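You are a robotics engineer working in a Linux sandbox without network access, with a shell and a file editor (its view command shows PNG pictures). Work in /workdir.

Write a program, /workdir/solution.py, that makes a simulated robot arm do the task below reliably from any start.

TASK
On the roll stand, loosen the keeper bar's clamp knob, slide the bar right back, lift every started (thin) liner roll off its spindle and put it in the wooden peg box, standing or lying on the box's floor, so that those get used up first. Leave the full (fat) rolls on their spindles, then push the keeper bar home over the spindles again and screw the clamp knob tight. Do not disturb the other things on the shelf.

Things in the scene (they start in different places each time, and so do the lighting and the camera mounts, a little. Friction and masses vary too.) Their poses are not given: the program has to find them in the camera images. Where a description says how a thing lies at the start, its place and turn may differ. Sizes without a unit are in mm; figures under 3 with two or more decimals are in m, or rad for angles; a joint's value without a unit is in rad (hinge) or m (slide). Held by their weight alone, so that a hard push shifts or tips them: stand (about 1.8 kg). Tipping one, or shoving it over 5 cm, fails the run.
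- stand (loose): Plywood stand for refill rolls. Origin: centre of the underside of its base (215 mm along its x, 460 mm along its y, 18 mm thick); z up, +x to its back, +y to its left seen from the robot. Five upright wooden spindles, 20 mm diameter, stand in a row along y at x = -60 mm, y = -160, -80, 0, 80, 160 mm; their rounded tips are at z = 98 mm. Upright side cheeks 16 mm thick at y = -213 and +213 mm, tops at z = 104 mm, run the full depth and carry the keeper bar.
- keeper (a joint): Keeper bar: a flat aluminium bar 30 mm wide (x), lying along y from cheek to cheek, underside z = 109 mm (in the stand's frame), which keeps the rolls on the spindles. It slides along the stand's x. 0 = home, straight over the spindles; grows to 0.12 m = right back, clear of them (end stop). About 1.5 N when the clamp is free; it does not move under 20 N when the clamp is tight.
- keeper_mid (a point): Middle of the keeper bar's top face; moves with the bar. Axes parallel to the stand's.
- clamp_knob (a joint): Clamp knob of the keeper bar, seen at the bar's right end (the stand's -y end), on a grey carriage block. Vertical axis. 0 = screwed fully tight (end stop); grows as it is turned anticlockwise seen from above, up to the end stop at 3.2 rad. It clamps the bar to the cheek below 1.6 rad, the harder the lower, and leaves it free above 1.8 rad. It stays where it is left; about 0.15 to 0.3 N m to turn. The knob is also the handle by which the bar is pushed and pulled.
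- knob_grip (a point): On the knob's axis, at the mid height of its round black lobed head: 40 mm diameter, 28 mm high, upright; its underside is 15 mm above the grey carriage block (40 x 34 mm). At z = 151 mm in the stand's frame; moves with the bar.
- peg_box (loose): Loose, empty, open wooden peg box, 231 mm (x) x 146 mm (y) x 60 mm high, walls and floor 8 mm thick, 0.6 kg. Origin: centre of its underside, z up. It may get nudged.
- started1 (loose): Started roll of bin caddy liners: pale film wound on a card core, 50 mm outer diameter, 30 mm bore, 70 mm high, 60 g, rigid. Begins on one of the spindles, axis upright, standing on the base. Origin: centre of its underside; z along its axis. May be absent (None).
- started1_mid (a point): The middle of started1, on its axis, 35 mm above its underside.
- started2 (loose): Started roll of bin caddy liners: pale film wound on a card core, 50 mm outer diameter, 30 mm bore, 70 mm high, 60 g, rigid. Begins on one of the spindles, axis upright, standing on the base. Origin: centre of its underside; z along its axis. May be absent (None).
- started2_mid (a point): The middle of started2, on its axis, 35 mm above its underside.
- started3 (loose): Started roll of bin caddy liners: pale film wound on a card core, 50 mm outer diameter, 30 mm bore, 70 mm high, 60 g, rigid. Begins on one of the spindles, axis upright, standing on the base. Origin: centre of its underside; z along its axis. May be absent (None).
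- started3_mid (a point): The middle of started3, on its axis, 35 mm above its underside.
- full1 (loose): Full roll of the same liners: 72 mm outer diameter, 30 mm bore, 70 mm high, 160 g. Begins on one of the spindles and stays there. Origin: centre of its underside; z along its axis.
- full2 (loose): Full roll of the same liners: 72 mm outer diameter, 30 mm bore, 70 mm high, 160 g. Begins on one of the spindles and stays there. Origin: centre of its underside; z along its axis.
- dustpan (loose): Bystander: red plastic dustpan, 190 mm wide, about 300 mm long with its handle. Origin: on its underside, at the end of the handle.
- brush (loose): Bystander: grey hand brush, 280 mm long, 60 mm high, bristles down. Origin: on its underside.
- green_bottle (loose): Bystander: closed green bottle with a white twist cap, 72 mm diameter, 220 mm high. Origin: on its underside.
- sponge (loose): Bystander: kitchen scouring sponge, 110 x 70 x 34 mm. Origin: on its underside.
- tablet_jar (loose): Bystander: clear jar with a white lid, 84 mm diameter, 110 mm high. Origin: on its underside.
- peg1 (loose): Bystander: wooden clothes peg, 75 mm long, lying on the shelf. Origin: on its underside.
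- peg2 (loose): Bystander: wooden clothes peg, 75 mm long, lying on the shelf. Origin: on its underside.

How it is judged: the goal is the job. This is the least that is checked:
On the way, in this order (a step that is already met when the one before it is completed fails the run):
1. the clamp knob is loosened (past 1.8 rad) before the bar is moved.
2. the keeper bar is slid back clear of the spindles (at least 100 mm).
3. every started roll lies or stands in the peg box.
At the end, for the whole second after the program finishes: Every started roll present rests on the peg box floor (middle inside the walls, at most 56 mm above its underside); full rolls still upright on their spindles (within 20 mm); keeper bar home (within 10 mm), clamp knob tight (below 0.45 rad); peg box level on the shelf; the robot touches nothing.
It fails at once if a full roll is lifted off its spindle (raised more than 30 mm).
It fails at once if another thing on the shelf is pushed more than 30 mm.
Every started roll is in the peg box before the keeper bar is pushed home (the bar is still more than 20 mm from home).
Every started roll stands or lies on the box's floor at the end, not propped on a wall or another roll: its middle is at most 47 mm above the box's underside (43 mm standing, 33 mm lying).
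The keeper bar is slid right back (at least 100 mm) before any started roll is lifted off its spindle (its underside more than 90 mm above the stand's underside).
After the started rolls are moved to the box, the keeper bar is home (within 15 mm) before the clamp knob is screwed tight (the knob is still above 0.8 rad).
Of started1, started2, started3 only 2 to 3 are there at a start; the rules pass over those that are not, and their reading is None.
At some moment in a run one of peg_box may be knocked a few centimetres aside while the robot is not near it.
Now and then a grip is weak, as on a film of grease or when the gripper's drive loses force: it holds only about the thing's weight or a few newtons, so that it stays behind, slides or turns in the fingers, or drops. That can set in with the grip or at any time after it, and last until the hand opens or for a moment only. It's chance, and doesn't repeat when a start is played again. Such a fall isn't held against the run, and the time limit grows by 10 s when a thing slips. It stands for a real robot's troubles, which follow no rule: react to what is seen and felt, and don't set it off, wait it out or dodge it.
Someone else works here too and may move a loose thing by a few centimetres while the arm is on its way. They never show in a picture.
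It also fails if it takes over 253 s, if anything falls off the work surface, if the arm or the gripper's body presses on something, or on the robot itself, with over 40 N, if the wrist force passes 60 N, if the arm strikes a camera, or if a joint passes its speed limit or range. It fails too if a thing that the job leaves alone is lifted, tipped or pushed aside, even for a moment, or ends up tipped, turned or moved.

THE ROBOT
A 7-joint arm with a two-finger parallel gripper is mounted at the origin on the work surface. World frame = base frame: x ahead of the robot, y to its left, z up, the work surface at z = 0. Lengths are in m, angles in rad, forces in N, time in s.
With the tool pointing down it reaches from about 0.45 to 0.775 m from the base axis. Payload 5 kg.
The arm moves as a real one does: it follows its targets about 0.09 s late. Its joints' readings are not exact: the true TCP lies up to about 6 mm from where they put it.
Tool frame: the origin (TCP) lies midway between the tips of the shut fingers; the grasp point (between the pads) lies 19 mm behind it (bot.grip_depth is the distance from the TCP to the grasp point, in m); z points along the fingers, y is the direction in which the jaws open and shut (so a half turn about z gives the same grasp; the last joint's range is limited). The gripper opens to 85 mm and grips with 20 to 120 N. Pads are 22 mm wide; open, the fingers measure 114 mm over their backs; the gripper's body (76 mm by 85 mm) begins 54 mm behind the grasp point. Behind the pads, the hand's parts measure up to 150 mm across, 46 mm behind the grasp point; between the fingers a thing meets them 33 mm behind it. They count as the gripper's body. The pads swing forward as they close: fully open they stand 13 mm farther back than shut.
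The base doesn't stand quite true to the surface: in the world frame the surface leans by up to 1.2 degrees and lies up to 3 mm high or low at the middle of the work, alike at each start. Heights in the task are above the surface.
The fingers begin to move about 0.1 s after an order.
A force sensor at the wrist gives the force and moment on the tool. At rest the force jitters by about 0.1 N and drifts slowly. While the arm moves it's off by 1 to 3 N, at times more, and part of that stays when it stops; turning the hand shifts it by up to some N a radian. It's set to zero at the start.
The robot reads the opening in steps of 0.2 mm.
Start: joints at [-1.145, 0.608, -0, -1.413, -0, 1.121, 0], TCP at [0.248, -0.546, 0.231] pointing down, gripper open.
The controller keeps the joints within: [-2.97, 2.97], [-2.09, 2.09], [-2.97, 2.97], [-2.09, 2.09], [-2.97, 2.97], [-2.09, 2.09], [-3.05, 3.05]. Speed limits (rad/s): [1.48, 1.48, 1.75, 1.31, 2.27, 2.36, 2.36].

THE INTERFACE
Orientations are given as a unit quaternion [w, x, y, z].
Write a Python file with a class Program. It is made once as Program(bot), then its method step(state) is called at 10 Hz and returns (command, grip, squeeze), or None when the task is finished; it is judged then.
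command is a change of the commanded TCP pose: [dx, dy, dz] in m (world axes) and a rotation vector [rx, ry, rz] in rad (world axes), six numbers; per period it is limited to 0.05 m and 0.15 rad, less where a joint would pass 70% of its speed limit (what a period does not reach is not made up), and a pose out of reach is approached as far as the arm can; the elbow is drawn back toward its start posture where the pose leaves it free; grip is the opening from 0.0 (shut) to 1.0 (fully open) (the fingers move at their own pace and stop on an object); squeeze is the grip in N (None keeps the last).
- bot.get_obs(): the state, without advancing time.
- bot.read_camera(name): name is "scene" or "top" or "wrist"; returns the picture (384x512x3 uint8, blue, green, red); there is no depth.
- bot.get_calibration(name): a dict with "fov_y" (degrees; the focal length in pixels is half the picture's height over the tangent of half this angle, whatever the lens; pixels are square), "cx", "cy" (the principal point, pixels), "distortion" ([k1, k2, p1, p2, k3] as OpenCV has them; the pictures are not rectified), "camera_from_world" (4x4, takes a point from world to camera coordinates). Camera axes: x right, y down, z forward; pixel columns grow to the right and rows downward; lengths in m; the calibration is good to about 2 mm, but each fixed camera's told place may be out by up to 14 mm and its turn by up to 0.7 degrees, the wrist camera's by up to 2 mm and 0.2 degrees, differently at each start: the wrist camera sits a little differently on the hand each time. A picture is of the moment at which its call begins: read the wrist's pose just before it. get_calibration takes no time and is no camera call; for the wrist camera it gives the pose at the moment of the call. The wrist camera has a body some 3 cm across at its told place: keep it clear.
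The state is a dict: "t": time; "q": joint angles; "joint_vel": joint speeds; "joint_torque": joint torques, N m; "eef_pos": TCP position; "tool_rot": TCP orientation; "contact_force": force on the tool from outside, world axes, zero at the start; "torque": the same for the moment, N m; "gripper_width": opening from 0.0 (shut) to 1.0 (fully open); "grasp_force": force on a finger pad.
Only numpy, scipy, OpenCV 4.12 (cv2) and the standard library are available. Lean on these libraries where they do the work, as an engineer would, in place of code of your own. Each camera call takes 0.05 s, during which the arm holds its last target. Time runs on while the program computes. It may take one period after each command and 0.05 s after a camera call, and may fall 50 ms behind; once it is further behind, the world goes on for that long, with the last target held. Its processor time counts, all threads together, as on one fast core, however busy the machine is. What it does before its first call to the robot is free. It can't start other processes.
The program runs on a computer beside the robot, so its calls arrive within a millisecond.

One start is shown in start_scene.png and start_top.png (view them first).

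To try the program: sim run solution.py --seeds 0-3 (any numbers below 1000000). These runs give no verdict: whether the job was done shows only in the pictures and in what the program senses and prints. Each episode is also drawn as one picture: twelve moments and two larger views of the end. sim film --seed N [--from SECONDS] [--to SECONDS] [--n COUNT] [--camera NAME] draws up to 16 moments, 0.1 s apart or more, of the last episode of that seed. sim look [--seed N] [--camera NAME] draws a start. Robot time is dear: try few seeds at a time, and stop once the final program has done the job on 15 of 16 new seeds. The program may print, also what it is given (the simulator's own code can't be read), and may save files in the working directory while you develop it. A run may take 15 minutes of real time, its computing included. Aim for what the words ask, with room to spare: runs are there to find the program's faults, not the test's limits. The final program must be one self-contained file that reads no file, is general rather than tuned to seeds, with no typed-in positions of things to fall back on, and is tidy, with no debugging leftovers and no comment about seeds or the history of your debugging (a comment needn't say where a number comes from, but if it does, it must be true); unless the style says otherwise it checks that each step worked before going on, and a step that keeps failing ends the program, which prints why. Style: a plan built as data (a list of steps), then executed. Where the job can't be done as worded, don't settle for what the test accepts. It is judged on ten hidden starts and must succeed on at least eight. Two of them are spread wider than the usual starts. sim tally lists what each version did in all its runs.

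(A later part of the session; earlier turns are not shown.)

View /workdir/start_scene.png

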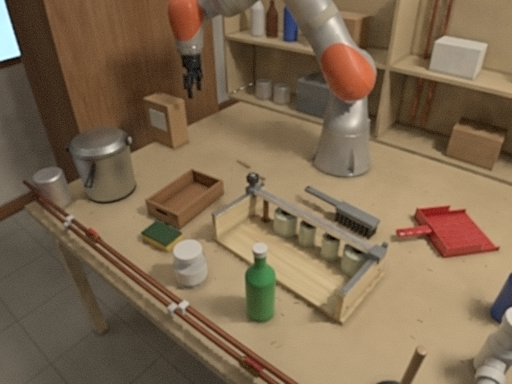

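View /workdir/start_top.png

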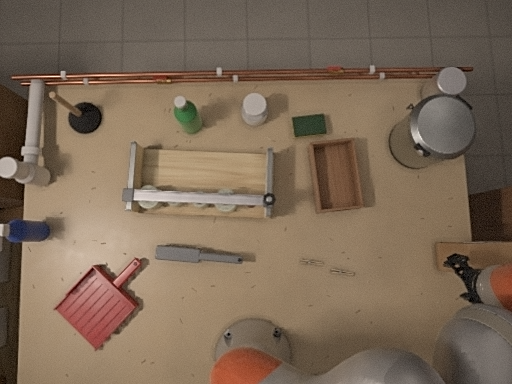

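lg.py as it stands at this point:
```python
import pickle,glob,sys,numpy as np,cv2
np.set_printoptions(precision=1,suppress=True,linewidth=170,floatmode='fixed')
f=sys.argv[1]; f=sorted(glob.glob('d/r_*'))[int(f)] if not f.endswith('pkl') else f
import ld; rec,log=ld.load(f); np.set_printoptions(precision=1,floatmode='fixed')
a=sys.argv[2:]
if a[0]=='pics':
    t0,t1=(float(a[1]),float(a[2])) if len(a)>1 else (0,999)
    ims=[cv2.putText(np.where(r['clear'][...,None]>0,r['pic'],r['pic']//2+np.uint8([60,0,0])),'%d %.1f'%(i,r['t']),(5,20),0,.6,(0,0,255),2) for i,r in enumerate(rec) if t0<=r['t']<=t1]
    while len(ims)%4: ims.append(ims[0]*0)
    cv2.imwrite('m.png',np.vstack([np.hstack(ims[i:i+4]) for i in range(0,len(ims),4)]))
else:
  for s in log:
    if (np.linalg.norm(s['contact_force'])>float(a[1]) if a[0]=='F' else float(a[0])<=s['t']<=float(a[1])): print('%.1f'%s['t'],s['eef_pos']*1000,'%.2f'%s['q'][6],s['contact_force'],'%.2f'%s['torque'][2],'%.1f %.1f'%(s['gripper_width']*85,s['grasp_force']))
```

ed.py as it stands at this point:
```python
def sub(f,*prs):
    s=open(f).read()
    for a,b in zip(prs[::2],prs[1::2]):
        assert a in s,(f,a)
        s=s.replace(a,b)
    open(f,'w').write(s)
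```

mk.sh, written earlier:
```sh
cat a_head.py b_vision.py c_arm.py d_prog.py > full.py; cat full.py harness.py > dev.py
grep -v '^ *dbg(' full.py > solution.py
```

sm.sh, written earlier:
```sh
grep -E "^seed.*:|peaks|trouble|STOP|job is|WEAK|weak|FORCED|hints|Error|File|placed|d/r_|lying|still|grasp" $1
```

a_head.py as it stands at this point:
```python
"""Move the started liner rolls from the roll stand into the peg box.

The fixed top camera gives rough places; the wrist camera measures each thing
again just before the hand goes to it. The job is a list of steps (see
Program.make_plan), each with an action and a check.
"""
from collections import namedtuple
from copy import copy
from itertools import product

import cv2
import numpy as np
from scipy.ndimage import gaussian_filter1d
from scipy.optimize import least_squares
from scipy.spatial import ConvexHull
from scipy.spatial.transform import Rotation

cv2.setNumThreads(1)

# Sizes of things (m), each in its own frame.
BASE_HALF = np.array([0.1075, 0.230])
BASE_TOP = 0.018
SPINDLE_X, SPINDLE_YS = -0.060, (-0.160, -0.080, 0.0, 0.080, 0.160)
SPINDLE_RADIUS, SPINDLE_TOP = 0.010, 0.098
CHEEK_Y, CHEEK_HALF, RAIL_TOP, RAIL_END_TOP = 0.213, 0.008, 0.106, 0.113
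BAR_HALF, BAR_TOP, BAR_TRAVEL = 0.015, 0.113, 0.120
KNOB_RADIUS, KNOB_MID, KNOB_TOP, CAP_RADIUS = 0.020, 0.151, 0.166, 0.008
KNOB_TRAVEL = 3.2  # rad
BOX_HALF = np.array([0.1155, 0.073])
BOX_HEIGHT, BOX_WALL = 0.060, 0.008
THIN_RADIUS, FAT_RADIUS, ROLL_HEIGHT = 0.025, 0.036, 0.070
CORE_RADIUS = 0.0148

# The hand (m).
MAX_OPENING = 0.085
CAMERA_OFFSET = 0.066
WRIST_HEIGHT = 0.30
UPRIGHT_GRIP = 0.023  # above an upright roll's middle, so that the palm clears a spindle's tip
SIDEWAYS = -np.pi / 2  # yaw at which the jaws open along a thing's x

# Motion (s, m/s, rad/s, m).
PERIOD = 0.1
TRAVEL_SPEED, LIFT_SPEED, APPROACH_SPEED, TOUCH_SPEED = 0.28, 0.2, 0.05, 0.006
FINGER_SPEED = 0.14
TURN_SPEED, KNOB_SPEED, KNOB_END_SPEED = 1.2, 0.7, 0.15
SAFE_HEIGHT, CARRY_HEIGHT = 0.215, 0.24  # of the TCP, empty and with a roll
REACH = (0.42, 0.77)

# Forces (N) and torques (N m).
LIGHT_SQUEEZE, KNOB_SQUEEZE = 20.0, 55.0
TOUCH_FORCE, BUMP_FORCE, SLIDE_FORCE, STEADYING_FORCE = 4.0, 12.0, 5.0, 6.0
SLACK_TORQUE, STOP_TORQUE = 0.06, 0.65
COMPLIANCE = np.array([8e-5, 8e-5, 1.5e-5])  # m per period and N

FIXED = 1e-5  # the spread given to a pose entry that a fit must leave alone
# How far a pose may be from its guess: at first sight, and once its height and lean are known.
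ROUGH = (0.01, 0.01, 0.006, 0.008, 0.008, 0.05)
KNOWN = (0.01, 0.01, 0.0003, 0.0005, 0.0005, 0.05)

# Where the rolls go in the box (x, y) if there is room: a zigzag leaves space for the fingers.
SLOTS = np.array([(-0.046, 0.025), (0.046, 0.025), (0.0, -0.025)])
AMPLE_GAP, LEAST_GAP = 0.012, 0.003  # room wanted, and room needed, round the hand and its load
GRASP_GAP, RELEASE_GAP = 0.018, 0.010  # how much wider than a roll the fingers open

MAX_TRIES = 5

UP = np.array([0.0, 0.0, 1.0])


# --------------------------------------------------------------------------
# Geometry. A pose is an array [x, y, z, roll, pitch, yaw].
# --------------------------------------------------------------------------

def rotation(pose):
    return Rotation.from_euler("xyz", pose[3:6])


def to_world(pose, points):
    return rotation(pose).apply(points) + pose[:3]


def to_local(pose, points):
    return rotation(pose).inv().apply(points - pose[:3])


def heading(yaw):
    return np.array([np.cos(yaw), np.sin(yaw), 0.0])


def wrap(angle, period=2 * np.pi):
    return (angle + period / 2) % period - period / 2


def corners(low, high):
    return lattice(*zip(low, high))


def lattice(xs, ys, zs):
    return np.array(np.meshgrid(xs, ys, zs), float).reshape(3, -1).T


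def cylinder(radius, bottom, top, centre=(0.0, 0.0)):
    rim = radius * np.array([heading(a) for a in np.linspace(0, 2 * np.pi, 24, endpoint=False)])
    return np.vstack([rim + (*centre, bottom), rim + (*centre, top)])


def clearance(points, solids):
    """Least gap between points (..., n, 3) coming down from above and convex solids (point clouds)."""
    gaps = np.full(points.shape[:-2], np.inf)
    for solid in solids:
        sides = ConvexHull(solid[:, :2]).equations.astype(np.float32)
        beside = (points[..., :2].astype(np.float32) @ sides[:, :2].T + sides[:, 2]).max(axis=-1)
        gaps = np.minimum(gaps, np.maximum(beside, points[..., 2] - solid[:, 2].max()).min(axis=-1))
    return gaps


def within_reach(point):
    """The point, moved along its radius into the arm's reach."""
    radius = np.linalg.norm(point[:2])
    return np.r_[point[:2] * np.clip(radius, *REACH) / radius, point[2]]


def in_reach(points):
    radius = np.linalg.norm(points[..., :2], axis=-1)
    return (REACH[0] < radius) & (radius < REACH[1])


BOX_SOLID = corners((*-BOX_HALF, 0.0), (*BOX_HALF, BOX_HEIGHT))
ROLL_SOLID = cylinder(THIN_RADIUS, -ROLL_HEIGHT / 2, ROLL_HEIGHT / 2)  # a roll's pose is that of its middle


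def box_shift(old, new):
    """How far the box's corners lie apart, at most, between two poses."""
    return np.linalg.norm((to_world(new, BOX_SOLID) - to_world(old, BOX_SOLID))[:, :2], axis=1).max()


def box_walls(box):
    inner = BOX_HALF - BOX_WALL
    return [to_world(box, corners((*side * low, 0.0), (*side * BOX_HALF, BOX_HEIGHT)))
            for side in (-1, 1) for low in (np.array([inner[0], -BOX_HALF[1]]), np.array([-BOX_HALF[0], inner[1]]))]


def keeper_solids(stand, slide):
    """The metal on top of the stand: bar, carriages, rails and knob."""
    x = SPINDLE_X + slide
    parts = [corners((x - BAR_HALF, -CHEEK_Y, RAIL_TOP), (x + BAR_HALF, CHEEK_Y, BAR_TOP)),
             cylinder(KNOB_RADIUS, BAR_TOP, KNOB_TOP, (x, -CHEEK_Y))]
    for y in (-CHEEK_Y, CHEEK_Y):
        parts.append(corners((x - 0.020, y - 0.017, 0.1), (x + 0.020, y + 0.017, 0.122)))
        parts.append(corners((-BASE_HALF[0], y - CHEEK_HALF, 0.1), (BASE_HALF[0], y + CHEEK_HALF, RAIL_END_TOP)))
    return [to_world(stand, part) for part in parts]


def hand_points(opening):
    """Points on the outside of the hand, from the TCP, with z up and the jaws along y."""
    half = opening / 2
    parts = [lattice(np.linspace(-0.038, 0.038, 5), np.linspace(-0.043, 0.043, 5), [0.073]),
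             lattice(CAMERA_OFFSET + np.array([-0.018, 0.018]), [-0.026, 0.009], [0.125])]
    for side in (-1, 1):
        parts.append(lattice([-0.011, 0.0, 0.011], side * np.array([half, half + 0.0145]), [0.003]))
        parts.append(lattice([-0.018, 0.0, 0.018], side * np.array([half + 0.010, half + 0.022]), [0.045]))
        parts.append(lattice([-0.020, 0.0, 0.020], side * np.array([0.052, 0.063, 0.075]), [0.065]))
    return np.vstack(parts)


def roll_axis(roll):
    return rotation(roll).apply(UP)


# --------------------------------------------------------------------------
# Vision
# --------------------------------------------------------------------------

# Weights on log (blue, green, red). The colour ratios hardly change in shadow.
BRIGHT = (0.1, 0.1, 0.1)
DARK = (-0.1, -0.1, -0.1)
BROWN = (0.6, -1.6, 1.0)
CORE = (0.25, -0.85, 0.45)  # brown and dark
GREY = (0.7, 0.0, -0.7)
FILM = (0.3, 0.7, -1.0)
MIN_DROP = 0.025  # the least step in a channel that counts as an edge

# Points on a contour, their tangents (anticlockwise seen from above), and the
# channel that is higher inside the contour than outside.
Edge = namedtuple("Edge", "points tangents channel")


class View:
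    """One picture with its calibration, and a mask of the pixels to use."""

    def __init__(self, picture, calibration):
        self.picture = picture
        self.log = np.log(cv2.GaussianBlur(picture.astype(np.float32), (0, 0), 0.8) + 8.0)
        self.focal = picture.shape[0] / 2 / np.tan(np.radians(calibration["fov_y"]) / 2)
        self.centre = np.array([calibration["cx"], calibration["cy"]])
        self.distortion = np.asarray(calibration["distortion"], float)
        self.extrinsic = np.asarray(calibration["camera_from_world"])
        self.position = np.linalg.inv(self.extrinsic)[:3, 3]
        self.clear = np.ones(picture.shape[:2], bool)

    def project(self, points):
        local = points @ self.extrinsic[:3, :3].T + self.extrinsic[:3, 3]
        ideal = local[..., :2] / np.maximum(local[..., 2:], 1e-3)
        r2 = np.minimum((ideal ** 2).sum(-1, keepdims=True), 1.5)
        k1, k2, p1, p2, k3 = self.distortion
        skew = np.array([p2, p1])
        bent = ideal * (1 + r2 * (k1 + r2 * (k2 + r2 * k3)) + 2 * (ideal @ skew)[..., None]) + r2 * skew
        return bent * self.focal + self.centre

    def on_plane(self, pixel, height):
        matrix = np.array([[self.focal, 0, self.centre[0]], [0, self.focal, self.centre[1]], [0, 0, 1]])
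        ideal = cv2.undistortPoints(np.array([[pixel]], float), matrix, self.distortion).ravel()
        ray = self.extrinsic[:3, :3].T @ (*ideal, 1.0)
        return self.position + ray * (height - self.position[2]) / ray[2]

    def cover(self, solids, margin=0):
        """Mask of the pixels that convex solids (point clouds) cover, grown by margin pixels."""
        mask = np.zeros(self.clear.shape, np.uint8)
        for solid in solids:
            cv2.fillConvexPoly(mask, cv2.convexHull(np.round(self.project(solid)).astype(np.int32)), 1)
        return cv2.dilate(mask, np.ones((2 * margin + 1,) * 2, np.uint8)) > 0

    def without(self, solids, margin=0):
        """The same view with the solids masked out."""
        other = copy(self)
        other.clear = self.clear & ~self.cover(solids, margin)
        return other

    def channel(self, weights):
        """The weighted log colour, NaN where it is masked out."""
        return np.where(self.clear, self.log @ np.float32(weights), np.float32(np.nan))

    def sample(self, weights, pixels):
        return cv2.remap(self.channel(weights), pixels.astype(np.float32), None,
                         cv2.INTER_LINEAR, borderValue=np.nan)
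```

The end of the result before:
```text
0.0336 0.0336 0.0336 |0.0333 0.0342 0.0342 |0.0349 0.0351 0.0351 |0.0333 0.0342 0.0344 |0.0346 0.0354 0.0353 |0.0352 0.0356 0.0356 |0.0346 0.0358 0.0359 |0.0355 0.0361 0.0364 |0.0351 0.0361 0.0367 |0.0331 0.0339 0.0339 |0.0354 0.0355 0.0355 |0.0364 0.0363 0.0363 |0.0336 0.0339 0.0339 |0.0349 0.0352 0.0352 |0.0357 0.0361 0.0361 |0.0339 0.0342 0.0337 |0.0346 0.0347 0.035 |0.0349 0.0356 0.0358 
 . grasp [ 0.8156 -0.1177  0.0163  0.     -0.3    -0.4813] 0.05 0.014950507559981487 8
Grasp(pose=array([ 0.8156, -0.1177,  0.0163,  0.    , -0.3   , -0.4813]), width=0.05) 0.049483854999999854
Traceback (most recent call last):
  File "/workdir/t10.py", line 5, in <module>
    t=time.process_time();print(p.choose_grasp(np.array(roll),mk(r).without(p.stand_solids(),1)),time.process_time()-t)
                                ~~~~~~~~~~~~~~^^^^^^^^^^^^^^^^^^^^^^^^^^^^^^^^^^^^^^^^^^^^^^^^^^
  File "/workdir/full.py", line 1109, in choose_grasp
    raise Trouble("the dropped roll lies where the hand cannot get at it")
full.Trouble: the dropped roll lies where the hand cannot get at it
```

```bash
cd /workdir; wc -l a_head.py b_vision.py c_arm.py d_prog.py; python3 lg.py d/r_1799226764_113.pkl pics 66 79
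```

View /workdir/m.png

```text
  237 a_head.py
  208 b_vision.py
  167 c_arm.py
  501 d_prog.py
 1113 total
```

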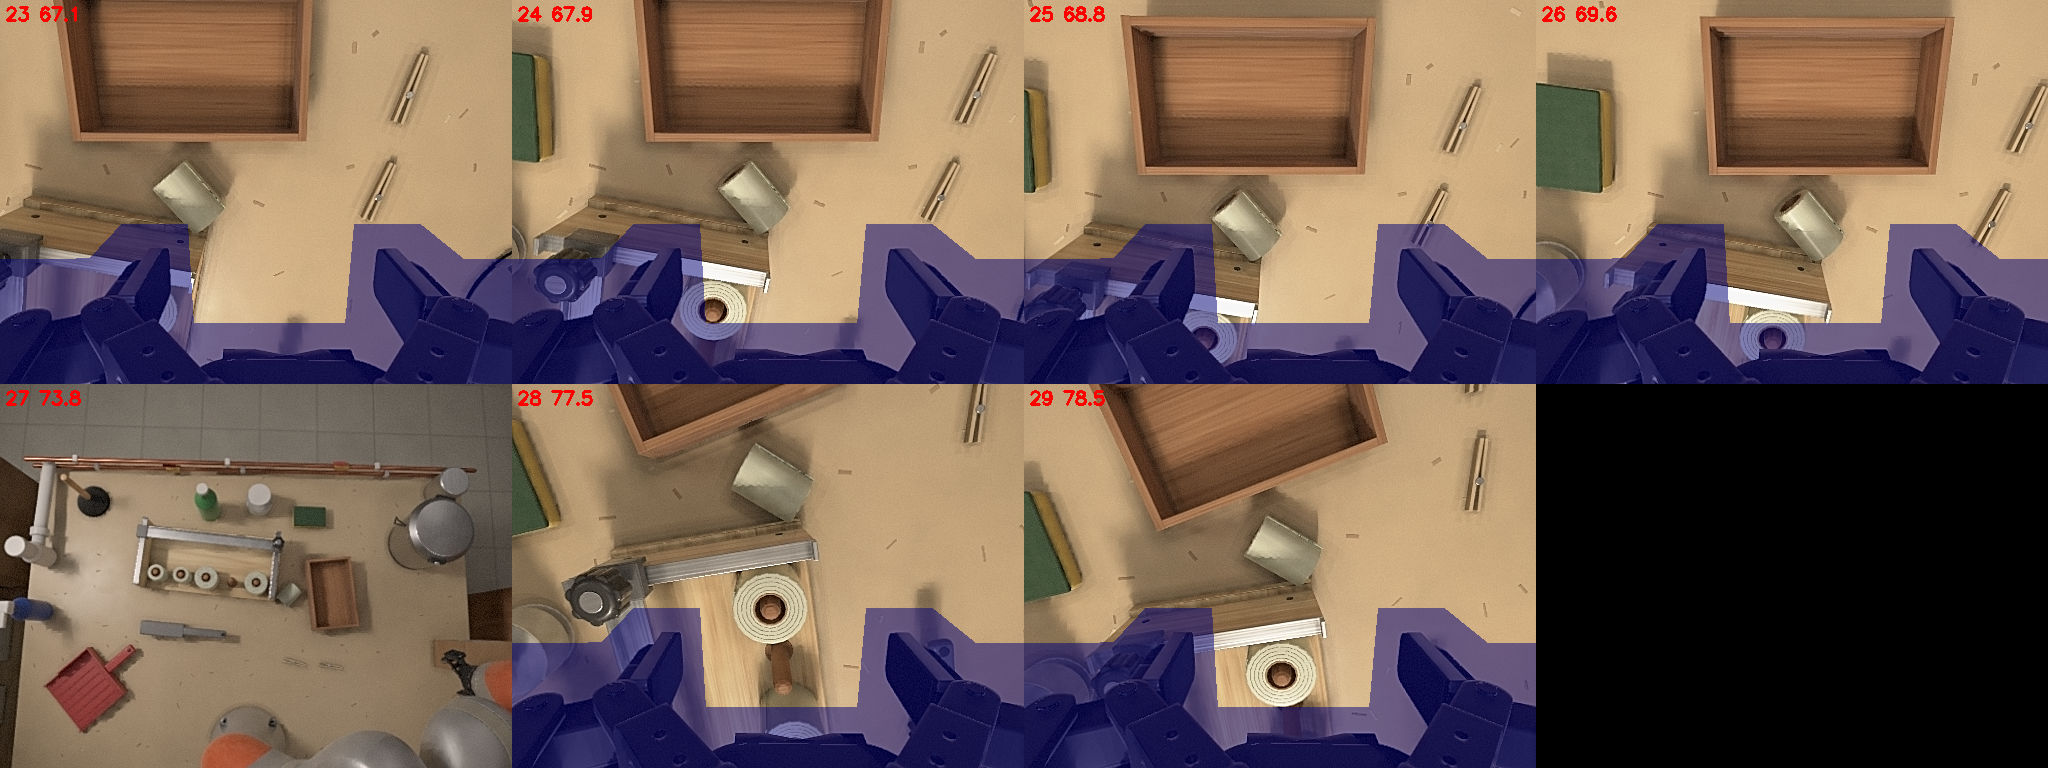

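```bash
cd /workdir; python3 - <<'E'
from ed import sub
sub('a_head.py',"np.linspace(-0.038, 0.038, 5), np.linspace(-0.043, 0.043, 5)","np.linspace(-0.038, 0.038, 7), np.linspace(-0.043, 0.043, 7)","side * np.array([half, half + 0.0145])","side * np.array([half, half + 0.007, half + 0.0145])")
E
sh mk.sh; (cat dev.py; cat <<'E'
DROPS=[lambda s,st: s.nw>1 and sy(-.25)(s,st)];KN=[(36,14)]
_go=_Real.grasp_options
_Real.grasp_options=lambda s,r:[g for g in _go(s,r) if abs(g[0].pose[4])>.25]
_Real.nw=0
_gw=Arm.grip_is_weak
def _w(a):
    _P[0].nw+=1
    return _P[0].nw==2 or _gw(a)
Arm.grip_is_weak=_w
E
) > devd.py; sed -i 's/s.nw>1 and/s.nw>3 and/' devd.py; sim run devd.py --seeds 13,10 > o3.txt; sh sm.sh o3.txt | grep -v -E "WEAK|weak o| 0.0$"; grep -E "slid|\. stand" o3.txt
```

```text
seed 13: ran (248.06 s, 5.16 s of it while the program computed)
  peaks (forces smoothed over 0.04 s; joint_speed as a share of its limit): {'wrist_N': 13.35, 'joint_speed': 0.61}; upsets: ['peg_box knocked at 51.2 s', 'peg_box was moved 32 mm at 102.2 s']
     31.2 s  trouble: the knob slips in the fingers
       FORCED KNOB SLIP 47.85
     55.1 s  trouble: the bar stands 24 mm from home
     82.8 s  trouble: the hold on the roll is poor, so it was set down again
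       FORCED DROP 92.0417 [0.4909 0.0214 0.2397] [-0.0562 -0.2638  0.2365]
     92.6 s  trouble: the roll slipped out of the fingers
          . hints [array([ 0.6127, -0.0371,  0.045 ])]
          .   lying [ 0.6103 -0.0402  0.0287 -0.      1.5354  0.1159] 0.8621 3590 0.9958
          . grasp [ 0.6158 -0.0396  0.0148  0.     -0.3     0.1159] 0.05 0.0144 31
          . still 0.8448
    116.9 s  trouble: the grip is weak
          . hints [array([ 0.6126, -0.037 ,  0.045 ])]
          .   lying [ 0.6097 -0.0402  0.0289 -0.      1.5565  0.1148] 0.8621 3531 0.9972
          . grasp [ 0.6152 -0.0395  0.015   0.     -0.3     0.1148] 0.05 0.0118 31
          . still 0.8966
          . placed True -0.0022
          .   lying [ 0.5044 -0.3836  0.0327 -0.      1.5956 -1.5505] 1.0 3735 0.9465
          .   lying [ 0.5044 -0.3836  0.0327 -0.      1.5921 -1.5508] 0.9793 3808 0.922
          . placed True -0.0004
          .   lying [ 0.5044 -0.3834  0.0325 -0.      1.5962 -1.5449] 1.0 3738 0.9454
          .   lying [ 0.5043 -0.3836  0.0326 -0.      1.591  -1.5477] 1.0 3774 0.9449
          . placed True 0.0001
          .   lying [ 0.5045 -0.3831  0.0332 -0.      1.6093 -1.5492] 1.0 3790 0.9393
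    246.1 s  the job is done
    d/r_1799227126_924.pkl
seed 10: ran (196.95 s, 4.4 s of it while the program computed)
  peaks (forces smoothed over 0.04 s; joint_speed as a share of its limit): {'wrist_N': 15.69, 'joint_speed': 0.51}; upsets: ['peg_box knocked at 49.7 s']
       FORCED KNOB SLIP 37.6083
     44.9 s  trouble: the bar stands 24 mm from home
     73.4 s  trouble: the hold on the roll is poor, so it was set down again
       FORCED DROP 82.925 [ 0.5094 -0.1421  0.2383] [-0.063  -0.253   0.2377]
     83.5 s  trouble: the roll slipped out of the fingers
          . hints [array([ 0.5963, -0.2213,  0.0418])]
          .   lying [ 0.5986 -0.2284  0.0268 -0.      1.5897 -0.1382] 0.8759 3657 0.9923
          . grasp [ 0.5998 -0.22    0.0129  0.     -0.3     4.5742] 0.07 0.0149 9
          . still 0.6056
          . placed True 0.0027
          .   lying [ 0.4864 -0.3472  0.0325 -0.      1.6349  0.2447] 0.9034 3541 0.9565
          .   lying [ 0.4867 -0.3475  0.0326  0.      1.634   0.2453] 0.8552 3548 0.9605
          . placed True -0.0014
          .   lying [ 0.4866 -0.3475  0.0324 -0.      1.6385  0.2465] 0.8919 3527 0.9609
          .   lying [ 0.4868 -0.3475  0.0324 -0.      1.6177  0.2501] 0.7724 3541 0.9639
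          .   lying [ 0.4889 -0.3479  0.0454 -0.      1.7959  0.2392] 0.7724 3947 0.8791
          .   lying [ 0.4853 -0.3487  0.0438 -0.      1.1354  0.1823] 0.75 4076 0.8494
          .   lying [ 0.4869 -0.3474  0.0332  0.      1.6242  0.2436] 0.8207 3524 0.962
          . placed True -0.0017
          .   lying [ 0.4871 -0.3476  0.0326 -0.      1.5986  0.2459] 0.869 3529 0.9691
    195.2 s  the job is done
    d/r_1799227126_672.pkl
seed 10 drawn, picture: /workdir/pics/film_23_10.png
seed 13 drawn, picture: /workdir/pics/film_23_13.png
          . stand [ 0.5543  0.2842  0.005   0.0066  0.0002 -0.0386] 0.8627 -0.001
          . slid -0.0005 0
          . stand [ 0.5486  0.286   0.005   0.0066  0.0002 -0.0084] 0.7569 0.024
          . slid 0.0013 1
          . stand [ 0.5494  0.2862  0.005   0.0066  0.0002 -0.0091] 0.7638 0.1195
     69.0 s  done: slide the bar back
          . slid -0.0 0
          . stand [ 0.5474  0.2861  0.005   0.0066  0.0002 -0.002 ] 0.9236 -0.0005
          . stand [ 0.5479  0.286   0.005   0.0066  0.0002 -0.0035] 0.9236 -0.001
          . stand [ 0.5923  0.1077  0.0017  0.0045 -0.0007 -0.0729] 0.9255 -0.001
          . slid -0.0005 0
          . stand [ 0.5911  0.1062  0.0018  0.0046 -0.0007 -0.0782] 0.7671 0.024
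          . slid 0.0013 1
          . stand [ 0.5934  0.1059  0.0018  0.0046 -0.0007 -0.083 ] 0.8203 0.1185
     58.6 s  done: slide the bar back
          . slid -0.0001 0
          . stand [ 0.5912  0.1059  0.0018  0.0046 -0.0007 -0.0744] 0.8836 -0.0005
          . stand [ 0.5909  0.1058  0.0018  0.0046 -0.0007 -0.0752] 0.9041 -0.0005
```

```bash
cd /workdir; grep -E "WEAK|weak o|turned" o3.txt; python3 lg.py d/r_1799227126_924.pkl 25.5 31.5 | awk 'NR%3==0';  python3 lg.py d/r_1799227126_924.pkl 116 117.2; cat d_prog.py | sed -n 225,420p
```

```text
          . turned 0.14
       WEAK 48.0 0.0 0.0467 [0.5155 0.0718 0.1383] False
       weak over 51.5 0.0 0.0467 [0.6091 0.0683 0.1356] False
       WEAK 92.2 0.0 0.0526 [ 0.493  -0.025   0.2396] True
       weak over 92.6 0.0 0.0288 [ 0.4974 -0.1238  0.2394] False
       WEAK 116.8 4.0 0.0504 [ 0.6156 -0.0396  0.0149] False
       weak over 116.9 4.0 0.0504 [ 0.6156 -0.0396  0.0149] False
          . turned -3.225
          . turned 3.165
       WEAK 37.8 0.0 0.0467 [ 0.5427 -0.1052  0.1354] False
       weak over 41.3 0.0 0.0467 [ 0.636  -0.112   0.1326] False
       WEAK 83.1 0.0 0.0539 [ 0.5051 -0.1919  0.2379] True
       weak over 83.5 0.0 0.03 [ 0.4967 -0.2884  0.237 ] False
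          . turned -3.225
25.8 [486.7  71.2 138.3] 1.82 [ 1.9 -1.1  2.5] -0.23 38.4 54.9
26.1 [486.9  71.1 138.2] 1.65 [ 1.1 -1.7  3.7] -0.21 38.4 55.2
26.4 [487.0  71.1 138.1] 1.46 [ 1.0 -1.4  4.3] -0.21 38.4 55.3
26.6 [487.1  71.1 138.1] 1.28 [ 1.5 -1.0  3.7] -0.19 38.4 55.3
26.9 [487.2  71.0 138.0] 1.10 [1.7 0.3 4.2] -0.21 38.4 55.3
27.2 [487.3  71.1 137.9] 0.91 [2.2 0.2 4.2] -0.20 38.4 55.3
27.6 [487.4  71.1 137.9] 0.72 [1.4 0.0 4.1] -0.18 38.4 55.3
27.9 [487.4  71.1 137.8] 0.53 [1.4 0.5 4.3] -0.17 38.4 55.3
28.1 [487.4  71.2 137.7] 0.34 [0.3 0.0 4.6] -0.18 38.4 55.3
28.4 [487.4  71.2 137.7] 0.14 [0.1 0.8 5.2] -0.17 38.4 55.2
28.8 [487.4  71.3 137.7] -0.05 [0.5 0.1 5.1] -0.15 38.4 55.2
29.1 [487.4  71.3 137.7] -0.25 [0.5 0.7 5.8] -0.14 38.4 55.1
29.4 [487.4  71.3 137.7] -0.44 [0.2 0.8 4.7] -0.15 38.4 55.1
29.6 [487.4  71.4 137.7] -0.64 [-0.9  1.0  5.7] -0.14 38.4 55.2
29.9 [487.4  71.5 137.6] -0.83 [-0.4  1.5  6.5] -0.14 38.4 55.2
30.2 [487.4  71.5 137.7] -0.89 [-0.4  0.7  5.9] -0.11 38.4 55.2
30.6 [487.4  71.6 137.7] -0.95 [-0.8  0.8  5.8] -0.10 38.4 55.3
30.9 [487.4  71.6 137.7] -1.00 [-0.5  1.3  5.7] -0.14 38.4 55.3
31.1 [487.4  71.6 137.7] -1.06 [-0.4  0.9  6.4] -0.14 38.4 55.3
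31.4 [487.0  71.5 137.5] -1.10 [ 1.0 -0.5  0.2] 0.03 51.6 0.0
116.1 [615.8 -39.6  14.8] -0.19 [ 0.4 -0.2 -0.2] 0.02 56.9 0.0
116.2 [615.8 -39.6  14.8] -0.20 [ 0.5 -0.2  0.1] 0.00 54.1 0.0
116.3 [615.8 -39.6  14.8] -0.20 [ 0.6 -0.2  0.2] -0.00 51.0 0.0
116.4 [615.9 -39.6  15.0] -0.20 [-2.7 -0.5  8.3] 0.04 49.6 19.2
116.5 [615.9 -39.6  15.0] -0.20 [ 1.1 -0.4 -0.1] 0.01 49.4 21.8
116.6 [615.6 -39.6  14.9] -0.20 [ 0.5 -0.5 -0.3] 0.00 50.2 5.7
116.7 [615.6 -39.6  14.9] -0.21 [ 0.4 -0.2 -0.3] 0.01 50.4 4.1
116.8 [615.6 -39.6  14.9] -0.21 [ 0.7 -0.2 -0.3] 0.00 50.4 4.0
116.9 [615.6 -39.6  14.9] -0.21 [ 0.7 -0.1 -0.4] 0.01 50.4 4.0
117.0 [615.6 -39.6  14.9] -0.21 [ 0.4 -0.2 -0.2] 0.00 50.4 4.0
117.1 [615.7 -39.6  14.9] -0.21 [ 0.8 -0.5  0.1] 0.01 60.2 0.0
117.2 [615.7 -39.6  14.9] -0.21 [ 0.3 -0.0  0.2] 0.01 60.4 0.0
    def sort_rolls(self):
        for index in reversed(range(len(SPINDLE_YS))):
            self.sizes[index], _ = yield from self.see_spindle(index)
        radii = list(self.sizes.values())
        if radii.count(FAT_RADIUS) != 2 or radii.count(THIN_RADIUS) < 2:
            yield from self.measure_stand()
            raise Trouble("the rolls seen do not add up")

    def stand_solids(self):
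        """What stands up from the stand's base: the keeper, and each spindle or its roll."""
        solids = keeper_solids(self.stand, self.slide)
        for index, y in enumerate(SPINDLE_YS):
            solids.append(to_world(self.stand, cylinder(SPINDLE_RADIUS, BASE_TOP, SPINDLE_TOP, (SPINDLE_X, y))))
            if self.sizes[index] and index not in self.taken:
                solids.append(to_world(self.seat(index), cylinder(self.sizes[index], -ROLL_HEIGHT / 2, ROLL_HEIGHT / 2)))
        return solids

    def stow_roll(self, index):
        """Bring a spindle's started roll to the box, from wherever it now is."""
        if self.sizes[index] != THIN_RADIUS:
            return
        if not self.arm.load:
            radius, roll = yield from self.see_spindle(index)
            self.taken.add(index)
            if radius == THIN_RADIUS:
                yield from self.pick_from_spindle(roll)
            else:
                yield from self.survey_box()
                if self.all_boxed():
                    return
                yield from self.pick_stray()
        yield from self.put_in_box()

    def check_stowed(self, index):
        if self.sizes[index] == THIN_RADIUS:
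            yield from self.survey_box()
            if not self.all_boxed():
                raise Trouble("a started roll does not rest on the box's floor")

    def grasp_at(self, point, yaw, pitch=0.0, width=2 * THIN_RADIUS):
        """The grasp that has point between the middles of the pads."""
        pose = np.r_[point, 0.0, pitch, yaw]
        return Grasp(np.r_[to_world(pose, -self.grip_depth * UP), pose[3:]], width)

    def pick_from_spindle(self, roll):
        grasp = self.grasp_at(roll[:3] + UPRIGHT_GRIP * UP, self.stand[5] + SIDEWAYS)
        self.arm.opening = 0.075
        yield from self.arm.move(roll[:3] + (ROLL_HEIGHT / 2 + 0.022) * UP, grasp.pose[5])
        again, support = fit_upright([self.arm.look()], roll, 0.012)
        dbg('again',(again-roll)[:3],support)
        if support < 0.5 or np.linalg.norm((again - roll)[:2]) > 0.005:
            yield from self.measure_stand()
            raise Trouble("the roll is not where it was")
        yield from self.take(roll, grasp)

    def take(self, roll, grasp):
        """From straight above: go down, grip the roll and lift it. A poor hold is given up before travelling."""
        arm = self.arm
        if (yield from arm.lower(grasp.pose[2], APPROACH_SPEED)):
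            raise Trouble("the fingers met something beside the roll")
        yield from arm.close_on(grasp.width, LIGHT_SQUEEZE)
        if arm.grip_is_weak():
            raise Trouble("the grip is weak")
        solid = to_local(grasp.pose, to_world(roll, ROLL_SOLID))
        upright = abs(roll_axis(roll) @ rotation(grasp.pose).apply(UP)) > 0.99
        arm.load = Load(solid, arm.width, arm.see_load() if upright else None)
        gripped_at = arm.target[2]
        yield from arm.move((*arm.target[:2], CARRY_HEIGHT), speed=LIFT_SPEED)
        self.note_sag()
        sag = solid[0, 2] - arm.load.solid[0, 2]
        if arm.grip_is_weak() or sag > 0.005:
            yield from arm.lower(gripped_at + max(sag, 0.0) + 0.006, 2 * APPROACH_SPEED)
            arm.load = None
            raise Trouble("the hold on the roll is poor, so it was set down again")

    # ---- the box ----

    def boxed_solids(self):
        return [to_world(self.box, to_world(roll, ROLL_SOLID)) for roll in self.in_box]

    @staticmethod
    def rests_in_box(roll):
        """Whether a roll (pose in the box's frame) stands or lies flat on the floor."""
        upright = abs(roll_axis(roll)[2])
        height = BOX_WALL + (ROLL_HEIGHT / 2 if upright > 0.7 else THIN_RADIUS)
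        inside = np.all(np.abs(roll[:2]) < BOX_HALF - BOX_WALL - THIN_RADIUS + 0.006)
        return inside and roll[2] < height + 0.009 and (upright > 0.985 or upright < 0.25)

    def all_boxed(self):
        return sum(map(self.rests_in_box, self.in_box)) >= len(self.taken)

    def survey_box(self, sigma=KNOWN):
        """Measure the box and the rolls in it from well above."""
        for height in (0.26, 0.26, 0.38, 0.26):
            views = []
            for x in (-0.03, 0.03):
                views.append((yield from self.look_down_on(self.box, (x, 0.0), height)))
            box, support = fit_box(views, self.box, sigma)
            dbg('box',box,support)
            if support > 0.5:
                moved, self.box = box_shift(self.box, box), box
                if moved < 0.03:
                    break
        else:
            raise Trouble("the box cannot be found")
        self.in_box = []
        while len(self.in_box) < len(self.taken) - bool(self.arm.load):
            free = [view.without(self.boxed_solids(), 1) for view in views]
            roll = fit_loose_roll(free, to_world(box, BOX_WALL * UP), (0.10, 0.07))
            if roll is None:
                break
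            self.in_box.append(np.r_[to_local(box, roll[:3]), (rotation(box).inv() * rotation(roll)).as_euler("xyz")])
        dbg('inbox',np.array(self.in_box))

    def track_box(self):
        """Measure the box from where the hand is. Returns how far it has moved."""
        before = self.box
        box, support = fit_box([self.arm.look().without(self.boxed_solids())], before, KNOWN)
        dbg('track',box,support)
        if support > 0.5:
            self.box = box
        if support <= 0.5 or (self.in_box and box_shift(before, box) > 0.012):
            yield from self.survey_box()
        return box_shift(before, self.box)

    def note_sag(self):
        """Allow for the roll having slid in the fingers. Returns how unsure its height still is."""
        arm, load = self.arm, self.arm.load
        seen = None if load.seen is None else arm.see_load()
        if seen is None:
            return 0.025
        arm.load = load._replace(solid=load.solid + (seen - load.seen) * UP, seen=seen)
        return 0.006 + 0.3 * abs(seen - load.seen)

    def choose_place(self):
        """The TCP and yaw at which the held roll is on the box's floor with the most room round it."""
        load = self.arm.load
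        points = np.vstack([load.solid, hand_points(load.width + RELEASE_GAP)])
        spots = lattice(np.arange(-0.080, 0.081, 0.004), np.arange(-0.040, 0.041, 0.004),
                        [BOX_WALL - load.solid[:, 2].min()])
        off_slot = np.linalg.norm(spots[:, None, :2] - SLOTS, axis=-1) + 0.002 * np.arange(len(SLOTS))
        tcps = to_world(self.box, spots)
        obstacles = box_walls(self.box) + self.boxed_solids() + keeper_solids(self.stand, self.slide)
        options = []
        for yaw, cost in ((self.box[5] + SIDEWAYS, 0.0), (self.box[5], 0.004)):
            gaps = clearance(tcps[:, None] + Rotation.from_euler("z", yaw).apply(points), obstacles)
            gaps[~in_reach(tcps)] = -1.0
            merits = np.minimum(gaps, AMPLE_GAP) - 0.05 * off_slot.min(axis=1) - cost
            best = np.where(gaps > LEAST_GAP, merits, -1.0).argmax()
            dbg('place',spots[best],gaps[best])
            if gaps[best] > LEAST_GAP:
                options.append((merits[best], tcps[best], yaw))
            if gaps[best] > AMPLE_GAP:
                break
        if not options:
            raise Trouble("there is no room in the box")
        return max(options, key=lambda option: option[0])[1:]

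    def put_in_box(self):
        """The box may be moved at any time, so it is measured again from just above it."""
        arm = self.arm
        yield from arm.move(within_reach(to_world(self.box, (0.0, 0.02, CARRY_HEIGHT))), self.box[5] + SIDEWAYS)
        yield from self.track_box()
        if any(abs(roll_axis(roll)[2]) < 0.7 for roll in self.in_box):
            yield from self.survey_box()  # a lying roll may have rolled
        self.note_sag()
        for _ in range(MAX_TRIES):
            place, yaw = self.choose_place()
            above = max([BOX_HEIGHT] + [to_local(self.box, solid)[:, 2].max() for solid in self.boxed_solids()])
            hover = place + (above + 0.008) * UP
            yield from arm.move(hover, self.box[5] + SIDEWAYS)
            if (yield from self.track_box()) < 0.005:
                break
        else:
            raise Trouble("the box keeps moving")
        yield from arm.move(hover, yaw)
        doubt = self.note_sag()
        floor = to_world(self.box, (*to_local(self.box, place)[:2], BOX_WALL - arm.load.solid[:, 2].min()))[2]
        if (yield from arm.lower(floor + doubt, APPROACH_SPEED)) and arm.position[2] > floor + 0.035:
            raise Trouble("the roll met something above the box's floor")
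        felt = yield from arm.lower(floor - 0.004, TOUCH_SPEED)
        dbg('placed',felt,arm.position[2]-floor)
        yield from arm.set_opening(min(arm.load.width + RELEASE_GAP, MAX_OPENING))
        yield from arm.rise()

    # ---- a roll that was dropped ----

    def stray_hints(self):
        """Places where the top camera shows something new and pale, with the arm parked out of its way."""
        arm = self.arm
        yield from arm.rise()
        yield from arm.move(self.home[:3], self.home[5])
        yield from arm.wait(5)
        top = arm.look("top")
        seen, _ = search(top, stand_edges(self.slide), self.stand, 0.04, 0.03, 0.003)
        error = (seen - self.stand)[:3]
```

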